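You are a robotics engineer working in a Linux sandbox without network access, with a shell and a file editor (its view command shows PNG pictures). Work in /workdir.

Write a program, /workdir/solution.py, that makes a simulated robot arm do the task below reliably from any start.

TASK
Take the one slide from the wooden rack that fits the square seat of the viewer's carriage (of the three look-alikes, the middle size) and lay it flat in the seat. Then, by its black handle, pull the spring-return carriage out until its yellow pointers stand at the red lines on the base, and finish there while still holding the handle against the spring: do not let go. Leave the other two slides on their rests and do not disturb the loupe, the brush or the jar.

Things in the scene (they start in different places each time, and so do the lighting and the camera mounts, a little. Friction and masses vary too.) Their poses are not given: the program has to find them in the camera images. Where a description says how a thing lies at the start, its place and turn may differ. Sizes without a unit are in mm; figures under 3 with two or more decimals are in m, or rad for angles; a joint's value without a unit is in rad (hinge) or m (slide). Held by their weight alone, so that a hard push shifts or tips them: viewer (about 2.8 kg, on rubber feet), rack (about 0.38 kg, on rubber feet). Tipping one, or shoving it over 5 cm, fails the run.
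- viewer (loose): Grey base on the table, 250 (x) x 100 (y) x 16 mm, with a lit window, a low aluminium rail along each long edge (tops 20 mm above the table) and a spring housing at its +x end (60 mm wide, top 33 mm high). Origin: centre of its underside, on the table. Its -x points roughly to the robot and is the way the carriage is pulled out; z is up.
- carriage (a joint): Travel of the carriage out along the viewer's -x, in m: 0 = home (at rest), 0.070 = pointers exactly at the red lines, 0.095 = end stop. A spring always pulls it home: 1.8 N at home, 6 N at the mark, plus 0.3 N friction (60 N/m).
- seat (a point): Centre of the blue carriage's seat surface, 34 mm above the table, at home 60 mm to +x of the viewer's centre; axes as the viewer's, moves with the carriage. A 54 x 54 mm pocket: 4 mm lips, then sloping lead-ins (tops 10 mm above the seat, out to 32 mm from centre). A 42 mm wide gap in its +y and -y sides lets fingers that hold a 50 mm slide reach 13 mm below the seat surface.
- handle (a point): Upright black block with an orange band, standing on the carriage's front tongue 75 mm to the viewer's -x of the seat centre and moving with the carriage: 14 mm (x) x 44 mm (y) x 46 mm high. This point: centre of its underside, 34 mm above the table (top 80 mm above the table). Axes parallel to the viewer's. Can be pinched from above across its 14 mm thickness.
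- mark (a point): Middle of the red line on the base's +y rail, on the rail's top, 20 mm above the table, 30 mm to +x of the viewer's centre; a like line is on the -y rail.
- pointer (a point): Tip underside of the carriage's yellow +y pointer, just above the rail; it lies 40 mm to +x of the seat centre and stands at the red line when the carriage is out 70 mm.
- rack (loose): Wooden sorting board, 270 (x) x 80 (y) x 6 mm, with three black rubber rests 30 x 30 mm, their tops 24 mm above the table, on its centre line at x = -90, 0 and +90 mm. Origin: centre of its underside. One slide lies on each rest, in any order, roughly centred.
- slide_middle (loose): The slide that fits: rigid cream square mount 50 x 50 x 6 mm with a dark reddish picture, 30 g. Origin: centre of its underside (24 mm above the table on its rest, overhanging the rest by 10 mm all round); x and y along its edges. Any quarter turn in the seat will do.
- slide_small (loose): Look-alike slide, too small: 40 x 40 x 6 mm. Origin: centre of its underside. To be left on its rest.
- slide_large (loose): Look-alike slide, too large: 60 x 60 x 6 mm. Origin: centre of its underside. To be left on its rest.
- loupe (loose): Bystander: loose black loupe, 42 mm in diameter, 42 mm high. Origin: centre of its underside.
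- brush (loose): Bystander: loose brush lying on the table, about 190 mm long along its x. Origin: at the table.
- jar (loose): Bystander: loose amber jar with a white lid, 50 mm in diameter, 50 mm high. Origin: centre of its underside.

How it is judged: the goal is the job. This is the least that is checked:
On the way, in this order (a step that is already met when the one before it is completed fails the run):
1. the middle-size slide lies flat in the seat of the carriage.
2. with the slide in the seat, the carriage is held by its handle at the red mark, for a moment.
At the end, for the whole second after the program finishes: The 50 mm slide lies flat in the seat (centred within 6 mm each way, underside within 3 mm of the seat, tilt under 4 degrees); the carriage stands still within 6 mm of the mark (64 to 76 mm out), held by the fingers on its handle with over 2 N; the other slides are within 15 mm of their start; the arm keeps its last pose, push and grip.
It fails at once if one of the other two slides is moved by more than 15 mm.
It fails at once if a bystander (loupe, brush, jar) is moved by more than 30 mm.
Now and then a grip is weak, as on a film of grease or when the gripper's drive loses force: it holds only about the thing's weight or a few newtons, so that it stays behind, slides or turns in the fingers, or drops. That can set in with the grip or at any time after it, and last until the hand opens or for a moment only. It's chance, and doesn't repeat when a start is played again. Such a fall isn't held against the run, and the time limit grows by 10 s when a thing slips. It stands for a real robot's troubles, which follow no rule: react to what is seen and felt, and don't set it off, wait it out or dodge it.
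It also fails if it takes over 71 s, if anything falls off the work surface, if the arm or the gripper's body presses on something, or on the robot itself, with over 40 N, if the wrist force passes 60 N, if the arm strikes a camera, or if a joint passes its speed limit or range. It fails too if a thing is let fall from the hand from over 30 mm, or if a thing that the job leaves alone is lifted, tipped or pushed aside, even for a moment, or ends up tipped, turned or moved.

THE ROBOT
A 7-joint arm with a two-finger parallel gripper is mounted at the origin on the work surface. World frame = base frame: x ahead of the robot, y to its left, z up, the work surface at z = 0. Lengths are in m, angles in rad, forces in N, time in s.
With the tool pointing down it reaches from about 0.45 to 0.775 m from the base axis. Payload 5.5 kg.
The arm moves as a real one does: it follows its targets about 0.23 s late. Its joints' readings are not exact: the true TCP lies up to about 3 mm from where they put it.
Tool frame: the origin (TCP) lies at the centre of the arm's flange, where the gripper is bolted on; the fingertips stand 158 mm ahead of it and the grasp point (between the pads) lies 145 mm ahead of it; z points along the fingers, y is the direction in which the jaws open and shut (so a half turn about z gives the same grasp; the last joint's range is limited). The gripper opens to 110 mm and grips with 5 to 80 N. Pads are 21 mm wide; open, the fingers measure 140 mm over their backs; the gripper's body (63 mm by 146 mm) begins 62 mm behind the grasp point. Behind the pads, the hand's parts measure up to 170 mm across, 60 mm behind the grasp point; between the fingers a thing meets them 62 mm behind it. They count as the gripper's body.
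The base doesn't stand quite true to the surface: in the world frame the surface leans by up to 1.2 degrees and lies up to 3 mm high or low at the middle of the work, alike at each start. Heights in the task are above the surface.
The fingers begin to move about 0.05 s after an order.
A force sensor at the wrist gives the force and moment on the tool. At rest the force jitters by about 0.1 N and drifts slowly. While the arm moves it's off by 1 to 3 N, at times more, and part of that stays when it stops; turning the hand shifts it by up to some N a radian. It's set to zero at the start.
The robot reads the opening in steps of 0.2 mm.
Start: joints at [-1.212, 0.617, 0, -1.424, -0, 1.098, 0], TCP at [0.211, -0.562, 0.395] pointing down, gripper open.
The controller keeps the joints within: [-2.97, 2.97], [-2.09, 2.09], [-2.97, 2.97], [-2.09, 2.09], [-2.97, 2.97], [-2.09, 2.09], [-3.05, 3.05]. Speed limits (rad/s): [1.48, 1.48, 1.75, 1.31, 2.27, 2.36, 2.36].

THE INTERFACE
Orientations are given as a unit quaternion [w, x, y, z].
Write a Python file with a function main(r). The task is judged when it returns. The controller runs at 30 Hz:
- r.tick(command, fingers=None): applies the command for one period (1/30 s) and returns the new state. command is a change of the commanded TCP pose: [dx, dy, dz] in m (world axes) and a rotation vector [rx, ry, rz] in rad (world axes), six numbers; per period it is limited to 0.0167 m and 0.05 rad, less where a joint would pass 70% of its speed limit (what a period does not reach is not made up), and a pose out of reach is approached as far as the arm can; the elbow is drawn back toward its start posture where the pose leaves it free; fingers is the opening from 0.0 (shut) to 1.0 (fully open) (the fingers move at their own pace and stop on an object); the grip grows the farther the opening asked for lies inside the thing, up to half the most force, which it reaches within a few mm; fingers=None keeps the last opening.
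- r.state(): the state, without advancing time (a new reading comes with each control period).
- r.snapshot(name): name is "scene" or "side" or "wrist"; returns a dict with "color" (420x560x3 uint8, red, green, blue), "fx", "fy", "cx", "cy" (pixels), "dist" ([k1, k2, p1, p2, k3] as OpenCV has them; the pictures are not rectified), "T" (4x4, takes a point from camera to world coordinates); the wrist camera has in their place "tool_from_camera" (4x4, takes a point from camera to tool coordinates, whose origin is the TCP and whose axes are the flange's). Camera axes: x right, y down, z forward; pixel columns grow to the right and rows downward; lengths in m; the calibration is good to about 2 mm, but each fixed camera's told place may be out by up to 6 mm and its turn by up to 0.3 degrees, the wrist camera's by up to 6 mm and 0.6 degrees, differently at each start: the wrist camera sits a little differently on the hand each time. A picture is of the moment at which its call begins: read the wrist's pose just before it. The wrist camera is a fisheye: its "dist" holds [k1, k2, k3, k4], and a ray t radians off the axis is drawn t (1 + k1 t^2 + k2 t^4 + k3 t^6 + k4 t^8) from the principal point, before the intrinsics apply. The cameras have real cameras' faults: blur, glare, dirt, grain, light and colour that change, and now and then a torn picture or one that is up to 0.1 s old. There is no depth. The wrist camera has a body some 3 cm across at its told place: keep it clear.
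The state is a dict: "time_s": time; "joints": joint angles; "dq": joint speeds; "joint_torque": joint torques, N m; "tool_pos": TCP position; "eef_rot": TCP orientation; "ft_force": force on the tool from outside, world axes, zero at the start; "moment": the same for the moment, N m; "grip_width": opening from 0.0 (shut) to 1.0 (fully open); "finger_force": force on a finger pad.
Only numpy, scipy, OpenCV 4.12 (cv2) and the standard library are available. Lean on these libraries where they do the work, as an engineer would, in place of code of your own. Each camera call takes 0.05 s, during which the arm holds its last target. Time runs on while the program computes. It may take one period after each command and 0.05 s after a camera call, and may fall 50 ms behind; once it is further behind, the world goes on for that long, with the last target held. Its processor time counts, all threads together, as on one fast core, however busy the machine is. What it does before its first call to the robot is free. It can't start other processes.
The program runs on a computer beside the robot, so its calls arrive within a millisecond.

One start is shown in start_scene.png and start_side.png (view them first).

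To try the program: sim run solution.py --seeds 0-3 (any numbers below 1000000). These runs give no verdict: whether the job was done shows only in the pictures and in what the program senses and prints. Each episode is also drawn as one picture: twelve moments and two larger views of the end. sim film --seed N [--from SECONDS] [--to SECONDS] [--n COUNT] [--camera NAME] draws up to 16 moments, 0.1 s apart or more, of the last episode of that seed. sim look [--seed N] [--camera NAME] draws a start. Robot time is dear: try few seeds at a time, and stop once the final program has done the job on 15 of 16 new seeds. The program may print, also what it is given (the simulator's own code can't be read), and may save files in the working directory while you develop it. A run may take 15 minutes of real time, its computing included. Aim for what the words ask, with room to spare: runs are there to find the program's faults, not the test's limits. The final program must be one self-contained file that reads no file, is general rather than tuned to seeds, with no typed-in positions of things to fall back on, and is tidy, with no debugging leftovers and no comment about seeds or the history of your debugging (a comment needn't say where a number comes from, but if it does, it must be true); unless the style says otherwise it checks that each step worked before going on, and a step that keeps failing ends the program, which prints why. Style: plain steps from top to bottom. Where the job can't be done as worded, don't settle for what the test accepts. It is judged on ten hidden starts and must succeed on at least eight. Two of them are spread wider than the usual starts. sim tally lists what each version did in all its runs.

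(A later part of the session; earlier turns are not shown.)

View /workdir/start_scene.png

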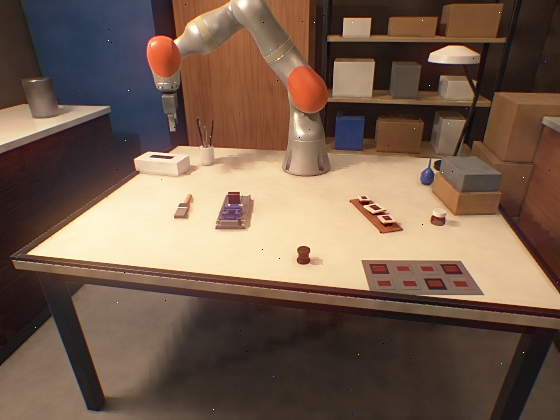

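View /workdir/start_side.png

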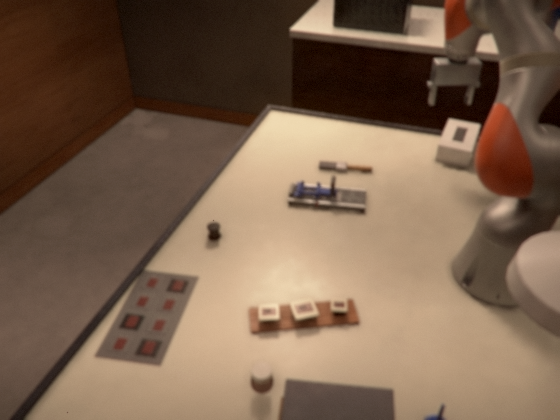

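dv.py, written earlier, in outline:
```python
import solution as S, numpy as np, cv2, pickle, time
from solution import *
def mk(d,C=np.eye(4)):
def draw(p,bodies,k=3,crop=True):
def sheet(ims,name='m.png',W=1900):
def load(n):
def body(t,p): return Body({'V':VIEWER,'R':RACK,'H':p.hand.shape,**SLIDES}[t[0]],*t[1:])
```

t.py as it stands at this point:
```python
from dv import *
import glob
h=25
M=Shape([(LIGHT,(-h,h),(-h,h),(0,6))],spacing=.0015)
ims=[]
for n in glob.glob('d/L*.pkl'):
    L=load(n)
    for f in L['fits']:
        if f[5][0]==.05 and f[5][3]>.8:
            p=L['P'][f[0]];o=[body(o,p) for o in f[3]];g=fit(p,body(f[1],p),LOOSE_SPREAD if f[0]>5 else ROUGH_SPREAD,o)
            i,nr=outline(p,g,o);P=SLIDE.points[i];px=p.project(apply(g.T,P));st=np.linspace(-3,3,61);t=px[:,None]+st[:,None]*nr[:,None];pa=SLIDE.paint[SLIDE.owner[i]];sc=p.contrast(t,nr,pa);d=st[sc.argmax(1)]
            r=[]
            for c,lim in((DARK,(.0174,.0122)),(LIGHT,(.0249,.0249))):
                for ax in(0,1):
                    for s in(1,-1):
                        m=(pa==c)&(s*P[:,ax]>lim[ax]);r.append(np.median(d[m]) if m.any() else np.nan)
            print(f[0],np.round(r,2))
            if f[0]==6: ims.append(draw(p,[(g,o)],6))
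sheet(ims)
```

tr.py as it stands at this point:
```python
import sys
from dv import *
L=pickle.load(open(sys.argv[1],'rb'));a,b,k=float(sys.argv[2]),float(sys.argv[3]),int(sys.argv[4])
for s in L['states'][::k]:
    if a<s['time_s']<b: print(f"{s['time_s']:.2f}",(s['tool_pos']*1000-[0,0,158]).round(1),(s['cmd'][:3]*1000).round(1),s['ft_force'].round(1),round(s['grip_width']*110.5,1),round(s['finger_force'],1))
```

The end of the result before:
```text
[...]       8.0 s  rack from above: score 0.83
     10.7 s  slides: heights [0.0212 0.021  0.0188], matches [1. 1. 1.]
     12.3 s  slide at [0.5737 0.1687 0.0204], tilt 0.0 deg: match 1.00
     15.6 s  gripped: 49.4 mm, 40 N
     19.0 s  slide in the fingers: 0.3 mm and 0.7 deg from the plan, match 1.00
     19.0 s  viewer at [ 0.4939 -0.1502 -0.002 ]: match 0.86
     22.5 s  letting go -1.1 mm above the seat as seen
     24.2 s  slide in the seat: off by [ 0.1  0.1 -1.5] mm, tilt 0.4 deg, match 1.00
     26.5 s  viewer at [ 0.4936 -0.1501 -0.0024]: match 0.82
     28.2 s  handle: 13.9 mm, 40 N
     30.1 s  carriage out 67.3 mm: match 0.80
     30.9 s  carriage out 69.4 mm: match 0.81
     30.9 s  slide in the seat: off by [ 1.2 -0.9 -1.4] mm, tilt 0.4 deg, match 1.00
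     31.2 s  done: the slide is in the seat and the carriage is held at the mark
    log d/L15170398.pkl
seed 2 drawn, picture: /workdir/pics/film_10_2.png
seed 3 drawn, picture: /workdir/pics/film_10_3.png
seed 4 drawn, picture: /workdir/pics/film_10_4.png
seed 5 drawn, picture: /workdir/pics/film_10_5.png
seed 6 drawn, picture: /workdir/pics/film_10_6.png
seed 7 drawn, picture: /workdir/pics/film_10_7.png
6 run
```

```bash
cd /workdir; cat > t.py <<'E'
from dv import *
for n,a,b in(('d/L15209770.pkl',26.8,33),('d/L15170398.pkl',28.1,31.2)):
  L=pickle.load(open(n,'rb'))
  for s in L['states'][::5]:
    if a<s['time_s']<b:
        R=Rotation.from_quat(np.roll(s['eef_rot'],-1)).as_matrix();t=s['tool_pos']+R[:,2]*.158
        print(f"{s['time_s']:.2f}",(t*1000).round(1),round(np.hypot(*t[:2]),3),R[:2,2].round(3),s['joints'].round(3),s['ft_force'].round(1))
  print([ (f[0],round(yaw_of(f[5][1]),3)) for f in L['fits'] if f[5][0]=='V'])
show('d/L15209770.pkl',k=2,crop=False,sel=[2,6,9,15])
E
python3 t.py
```

View /workdir/pics/film_10_6.png

```text
26.88 [451.2 -93.4  49.9] 0.461 [-0.008  0.004] [-0.359  0.702  0.191 -1.94  -0.241  0.53  -1.48 ] [ 0.6 -1.2  0.3]
27.04 [451.1 -93.4  49.9] 0.461 [-0.008  0.004] [-0.354  0.701  0.185 -1.94  -0.233  0.529 -1.487] [ 1.4 -1.6 -0. ]
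27.21 [448.9 -93.2  49.9] 0.458 [-0.008  0.004] [-0.351  0.698  0.18  -1.947 -0.227  0.524 -1.492] [ 1.5 -2.5 -1.2]
27.38 [443.3 -92.7  50. ] 0.453 [-0.008  0.004] [-0.348  0.691  0.173 -1.963 -0.22   0.514 -1.498] [ 1.9 -3.  -1.6]
27.54 [434.5 -91.9  50. ] 0.444 [-0.007  0.004] [-0.346  0.679  0.167 -1.989 -0.215  0.498 -1.503] [ 2.5 -3.3 -1.8]
27.71 [423.8 -91.   50.1] 0.433 [-0.007  0.004] [-0.346  0.666  0.162 -2.02  -0.212  0.48  -1.507] [ 3.  -4.8 -2. ]
27.88 [412.2 -90.   50.3] 0.422 [-0.007  0.004] [-0.347  0.651  0.156 -2.053 -0.209  0.46  -1.511] [ 3.5 -7.1 -1.6]
28.04 [402.6 -89.3  50.3] 0.412 [-0.008  0.004] [-0.348  0.64   0.153 -2.079 -0.208  0.445 -1.513] [ 3.8 -4.   2.8]
28.21 [398.3 -89.   50.3] 0.408 [-0.011  0.005] [-0.351  0.637  0.153 -2.089 -0.208  0.442 -1.516] [ 5.5  6.  14.7]
28.38 [396.6 -89.1  50.2] 0.406 [-0.013  0.006] [-0.353  0.636  0.154 -2.092 -0.207  0.442 -1.518] [ 6.1 12.7 24.4]
28.54 [395.9 -89.1  50.2] 0.406 [-0.014  0.006] [-0.354  0.635  0.154 -2.093 -0.207  0.442 -1.519] [ 6.  15.3 27.2]
28.86 [395.6 -89.1  50.2] 0.406 [-0.014  0.007] [-0.354  0.635  0.154 -2.093 -0.207  0.443 -1.519] [ 6.4 16.  28.4]
29.02 [395.6 -89.1  50.2] 0.405 [-0.014  0.007] [-0.354  0.635  0.154 -2.093 -0.207  0.443 -1.519] [ 6.3 16.4 28.3]
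29.19 [395.6 -89.1  50.2] 0.405 [-0.014  0.007] [-0.354  0.635  0.154 -2.093 -0.207  0.443 -1.519] [ 6.4 16.  28.4]
29.51 [395.6 -89.1  50.2] 0.405 [-0.014  0.007] [-0.354  0.635  0.154 -2.093 -0.207  0.443 -1.519] [ 6.1 16.3 28.4]
29.68 [395.6 -89.1  50.2] 0.405 [-0.014  0.007] [-0.354  0.635  0.154 -2.093 -0.207  0.443 -1.519] [ 6.3 16.  28.3]
29.84 [395.6 -89.1  50.2] 0.405 [-0.014  0.007] [-0.354  0.635  0.154 -2.093 -0.207  0.443 -1.519] [ 6.4 16.1 28.4]
30.16 [395.6 -89.1  50.2] 0.405 [-0.014  0.007] [-0.354  0.635  0.154 -2.093 -0.207  0.443 -1.519] [ 6.4 16.  28.4]
30.32 [395.6 -89.1  50.2] 0.405 [-0.014  0.007] [-0.354  0.635  0.154 -2.093 -0.207  0.443 -1.519] [ 6.4 16.  28.4]
30.49 [395.6 -89.1  50.2] 0.405 [-0.014  0.007] [-0.354  0.635  0.154 -2.093 -0.207  0.443 -1.519] [ 6.3 16.1 28.4]
30.81 [395.7 -89.   50.2] 0.406 [-0.015  0.007] [-0.354  0.635  0.154 -2.093 -0.207  0.443 -1.519] [ 5.8 16.9 29.1]
30.98 [397.9 -89.3  50.1] 0.408 [-0.015  0.007] [-0.352  0.638  0.153 -2.087 -0.204  0.447 -1.521] [ 5.  16.5 28.9]
31.14 [404.6 -89.9  50.1] 0.414 [-0.015  0.007] [-0.348  0.646  0.152 -2.068 -0.2    0.458 -1.524] [ 4.4 16.8 28.3]
31.31 [415.5 -90.8  50. ] 0.425 [-0.015  0.007] [-0.343  0.658  0.151 -2.037 -0.195  0.476 -1.526] [ 3.4 18.8 28.3]
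31.48 [428.7 -91.9  49.9] 0.438 [-0.015  0.007] [-0.337  0.674  0.15  -1.999 -0.19   0.498 -1.529] [ 2.6 19.4 27.5]
31.64 [442.2 -93.1  49.7] 0.452 [-0.015  0.007] [-0.331  0.691  0.149 -1.959 -0.184  0.521 -1.532] [ 2.2 19.8 25.8]
31.81 [452.7 -94.2  49.5] 0.462 [-0.018  0.007] [-0.324  0.705  0.146 -1.926 -0.178  0.542 -1.537] [-23.9  12.7  43.5]
31.98 [458.6 -95.7  49.4] 0.468 [-0.022  0.006] [-0.319  0.714  0.141 -1.905 -0.171  0.557 -1.542] [-27.1   3.1  46.1]
32.14 [461.3 -96.1  49.4] 0.471 [-0.022  0.006] [-0.314  0.717  0.135 -1.897 -0.164  0.561 -1.548] [-27.7   2.3  46.1]
32.31 [462.1 -96.2  49.4] 0.472 [-0.022  0.006] [-0.309  0.718  0.13  -1.894 -0.157  0.562 -1.553] [-28.    2.1  45.8]
32.48 [463.7 -96.3  49.1] 0.474 [-0.018  0.006] [-0.306  0.719  0.126 -1.893 -0.152  0.558 -1.558] [-0.5 -0.9  0.1]
32.64 [463.8 -96.3  49. ] 0.474 [-0.018  0.006] [-0.302  0.719  0.122 -1.892 -0.147  0.558 -1.562] [-0.9 -1.   0.1]
32.81 [463.8 -96.3  49.1] 0.474 [-0.018  0.006] [-0.299  0.718  0.117 -1.892 -0.142  0.558 -1.566] [-1.  -0.8 -0.3]
32.98 [463.7 -96.3  55.8] 0.474 [-0.018  0.006] [-0.298  0.704  0.116 -1.893 -0.134  0.571 -1.572] [-1.3 -1.  -1.7]
[(2, np.float64(-0.094)), (6, np.float64(-0.095)), (7, np.float64(-0.095)), (8, np.float64(-0.093)), (9, np.float64(-0.094)), (10, np.float64(-0.097)), (11, np.float64(-0.092)), (12, np.float64(-0.097)), (13, np.float64(-0.094)), (14, np.float64(-0.092)), (15, np.float64(-0.093)), (16, np.float64(-0.093)), (17, np.float64(-0.093)), (18, np.float64(-0.092)), (19, np.float64(-0.09)), (22, np.float64(-0.096))]
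28.23 [ 479.  -147.2   49.8] 0.501 [-0.011  0.   ] [-0.407  0.751  0.144 -1.816 -0.18   0.597 -1.527] [-0.1 -0.7  0.8]
28.40 [ 478.9 -147.1   49.8] 0.501 [-0.01  0.  ] [-0.402  0.75   0.137 -1.817 -0.171  0.596 -1.534] [ 1.2 -1.1 -0.8]
28.57 [ 476.6 -146.7   49.8] 0.499 [-0.01  0.  ] [-0.397  0.747  0.13  -1.824 -0.163  0.591 -1.54 ] [ 1.7 -0.8 -1.8]
28.73 [ 470.8 -145.6   49.9] 0.493 [-0.01  0.  ] [-0.394  0.738  0.123 -1.842 -0.156  0.58  -1.546] [ 1.9 -1.6 -2.6]
28.90 [ 461.9 -143.9   49.9] 0.484 [-0.01  0.  ] [-0.392  0.726  0.117 -1.87  -0.151  0.564 -1.551] [ 2.5 -2.6 -3.3]
29.07 [ 450.9 -141.8   50.1] 0.473 [-0.01  0.  ] [-0.392  0.711  0.112 -1.903 -0.147  0.545 -1.556] [ 3.2 -3.5 -3.9]
29.23 [ 439.2 -139.5   50.2] 0.461 [-0.01  0.  ] [-0.393  0.696  0.108 -1.939 -0.144  0.524 -1.559] [ 3.3 -4.7 -5.9]
29.40 [ 428.2 -137.4   50.3] 0.45 [-0.01  0.  ] [-0.393  0.681  0.104 -1.972 -0.142  0.505 -1.563] [ 4.4 -6.2 -5.9]
29.57 [ 419.2 -135.5   50.4] 0.441 [-0.01  0.  ] [-0.394  0.67   0.101 -1.998 -0.14   0.489 -1.565] [ 4.3 -3.6 -7. ]
29.73 [ 413.5 -134.3   50.5] 0.435 [-0.01  0.  ] [-0.395  0.663  0.1   -2.015 -0.14   0.48  -1.566] [ 4.3 -2.3 -7.6]
29.90 [ 411.5 -133.8   50.5] 0.433 [-0.01  0.  ] [-0.394  0.66   0.099 -2.021 -0.138  0.476 -1.568] [ 4.6 -1.9 -6.9]
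30.07 [ 410.9 -133.7   50.5] 0.432 [-0.01  0.  ] [-0.394  0.659  0.098 -2.023 -0.138  0.475 -1.568] [ 4.8 -1.9 -6.8]
30.38 [ 410.6 -133.7   50.5] 0.432 [-0.01  0.  ] [-0.394  0.659  0.098 -2.024 -0.137  0.474 -1.569] [ 5.2 -1.7 -7. ]
30.55 [ 409.6 -133.5   50.5] 0.431 [-0.01  0.  ] [-0.392  0.658  0.096 -2.027 -0.135  0.472 -1.571] [ 5.  -2.  -6.9]
30.72 [ 408.5 -133.3   50.5] 0.43 [-0.01  0.  ] [-0.391  0.656  0.093 -2.03  -0.132  0.471 -1.574] [ 4.7 -2.1 -7. ]
31.11 [ 408.  -133.1   50.5] 0.429 [-0.01  0.  ] [-0.39   0.656  0.092 -2.031 -0.13   0.47  -1.576] [ 5.1 -1.  -6.9]
[(2, np.float64(-0.195)), (6, np.float64(-0.197)), (7, np.float64(-0.197)), (8, np.float64(-0.195)), (9, np.float64(-0.194)), (10, np.float64(-0.194))]
```

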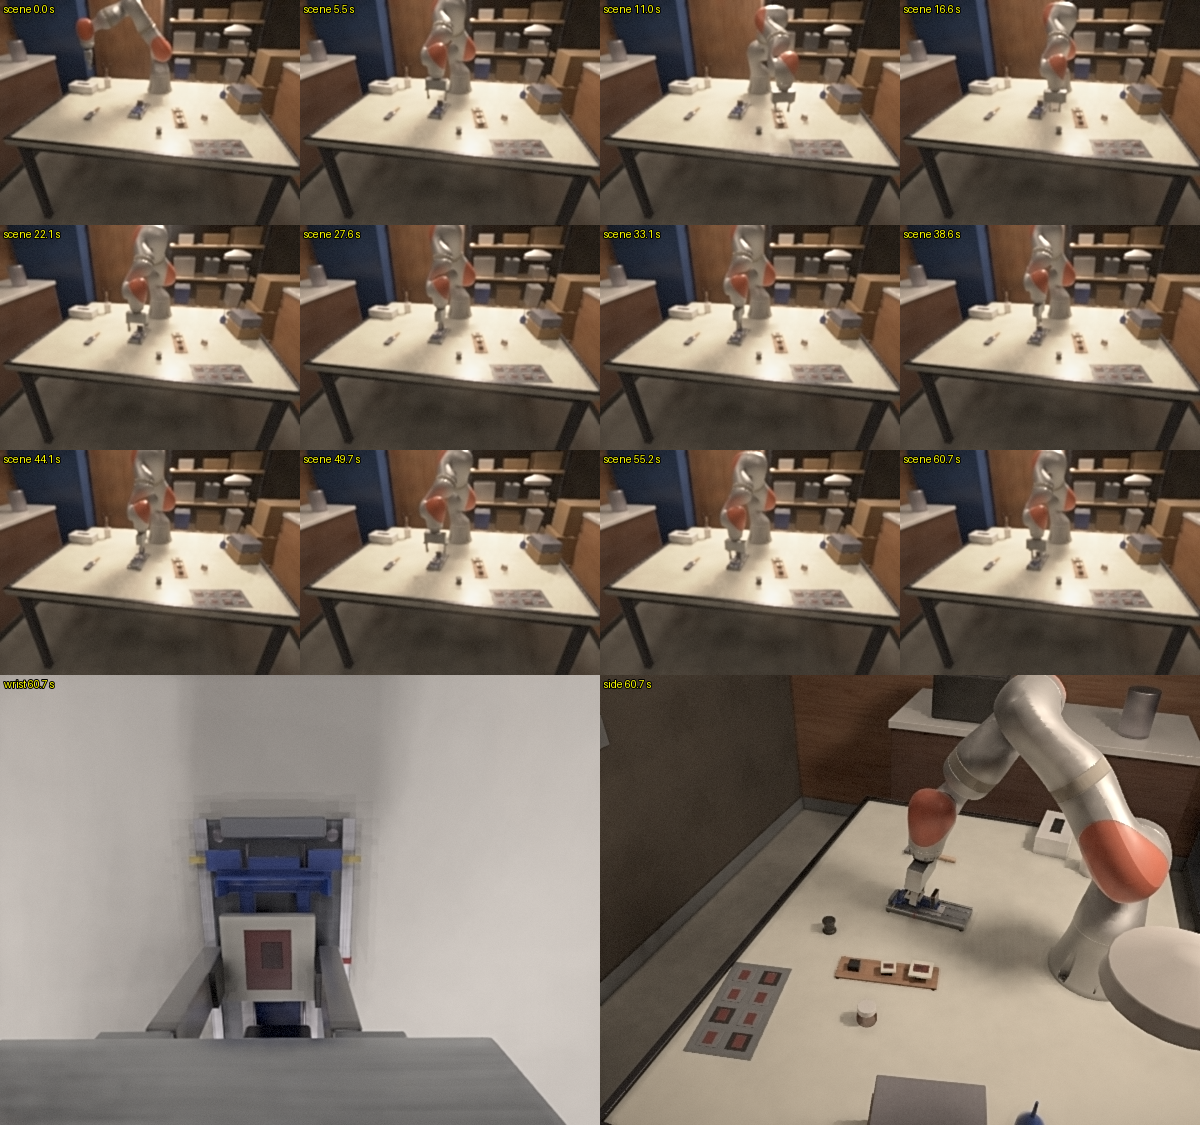

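```bash
cd /workdir; python3 -c "
from dv import *
show('d/L15209770.pkl',k=2,sel=[1,2,3,4,6,9,18,19,22]);show('d/L15170398.pkl','m2.png',k=4,sel=[9,10])"; python3 tr.py d/L15131809.pkl 19.5 21.8 2
```

View /workdir/m.png

View /workdir/m2.png

```text
19.54 [ 582.5 -160.9   34.9] [ 0.   0.  -0.4] [-0.1 -0.5 -0. ] 49.4 40.0
19.61 [ 582.5 -160.9   34.7] [ 0.   0.  -0.5] [-0.3 -0.5 -0.1] 49.4 40.0
19.68 [ 582.5 -160.9   34.2] [ 0.   0.  -0.6] [-0.1 -0.2  0. ] 49.4 40.0
19.74 [ 582.5 -160.9   33.6] [ 0.   0.  -0.7] [-0.  -0.4  0.2] 49.4 40.0
19.81 [ 582.5 -160.9   32.7] [ 0.   0.  -0.7] [ 0.1 -0.4  0.1] 49.4 40.0
19.88 [ 582.5 -160.9   31.7] [ 0.   0.  -0.6] [-0.4 -0.1 -0.1] 49.4 40.0
19.94 [ 582.5 -160.9   30.5] [ 0.   0.  -0.5] [ 0.1 -0.9 -0.3] 49.4 40.0
20.01 [ 582.5 -160.9   29.4] [ 0.   0.  -0.3] [-0.5 -1.1 -0.2] 49.4 40.0
20.07 [ 582.5 -160.9   28.3] [ 0.   0.  -0.1] [-0.7 -0.9 -0.2] 49.4 40.0
20.14 [ 582.5 -160.9   27.4] [0. 0. 0.] [-0.3 -0.7 -0.5] 49.4 40.0
20.21 [ 582.5 -160.9   26.8] [0. 0. 0.] [-0.2 -0.5 -0.2] 49.4 40.0
20.27 [ 582.5 -160.9   26.4] [0. 0. 0.] [-0.  -0.3 -0.3] 49.4 40.0
20.34 [ 582.5 -160.9   26.2] [0. 0. 0.] [-0.  -0.6 -0.3] 49.4 40.0
20.41 [ 582.5 -160.9   26. ] [0. 0. 0.] [-0.4 -0.5 -0.4] 49.4 40.0
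20.48 [ 582.5 -160.9   25.9] [ 0.  0. -0.] [-0.3 -0.5 -0. ] 49.4 40.0
20.54 [ 582.5 -160.9   25.9] [ 0.   0.  -0.1] [-0.1 -0.7  0.1] 49.4 40.0
20.61 [ 582.5 -160.9   25.8] [ 0.   0.  -0.1] [-0.  -0.3 -0.1] 49.4 40.0
20.68 [ 582.5 -160.9   25.7] [ 0.   0.  -0.2] [-0.2 -0.8 -0.3] 49.4 40.0
20.74 [ 582.5 -160.9   25.6] [ 0.   0.  -0.2] [-0.1 -1.  -0.1] 49.4 40.0
20.81 [ 582.5 -160.9   25.4] [ 0.   0.  -0.2] [-0.4 -0.6 -0.1] 49.4 40.0
20.88 [ 582.5 -160.9   25.1] [ 0.   0.  -0.2] [-0.1 -0.8 -0.1] 49.4 40.0
20.94 [ 582.5 -160.9   24.8] [ 0.   0.  -0.2] [-0.1 -0.6  0.2] 49.4 40.0
21.01 [ 582.5 -160.9   24.4] [ 0.   0.  -0.2] [-0.2 -0.8 -0.1] 49.4 40.0
21.07 [ 582.5 -160.9   24. ] [ 0.   0.  -0.2] [-0.2 -0.9 -0.1] 49.4 40.0
21.14 [ 582.5 -160.9   23.5] [ 0.   0.  -0.2] [-0.1 -0.7  0.2] 49.4 40.0
21.21 [ 582.5 -160.9   23.1] [ 0.   0.  -0.2] [-0.1 -0.8  0. ] 49.4 40.0
21.27 [ 582.5 -160.9   22.6] [ 0.   0.  -0.2] [-0.1 -0.8  0.4] 49.4 40.0
21.34 [ 582.5 -160.9   22.2] [ 0.   0.  -0.2] [-1.9  0.  10.7] 49.4 40.0
21.41 [ 582.6 -160.9   22.1] [0. 0. 0.] [-3.1  0.2 18.4] 49.4 40.0
21.48 [ 582.6 -161.    22.2] [0. 0. 0.] [-2.4 -0.2 12.4] 49.4 40.0
21.54 [ 582.6 -160.9   22.3] [0. 0. 0.] [-1.  -0.3  6.7] 49.4 40.0
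21.61 [ 582.6 -160.9   22.3] [0. 0. 0.] [-0.2 -0.8  0.1] 51.1 0.0
21.68 [ 582.5 -160.9   22.3] [0. 0. 0.] [-0.  -0.3  0.2] 64.3 0.0
21.74 [ 582.5 -160.9   22.4] [0. 0. 0.] [-0.1 -0.7 -0. ] 68.6 0.0
```

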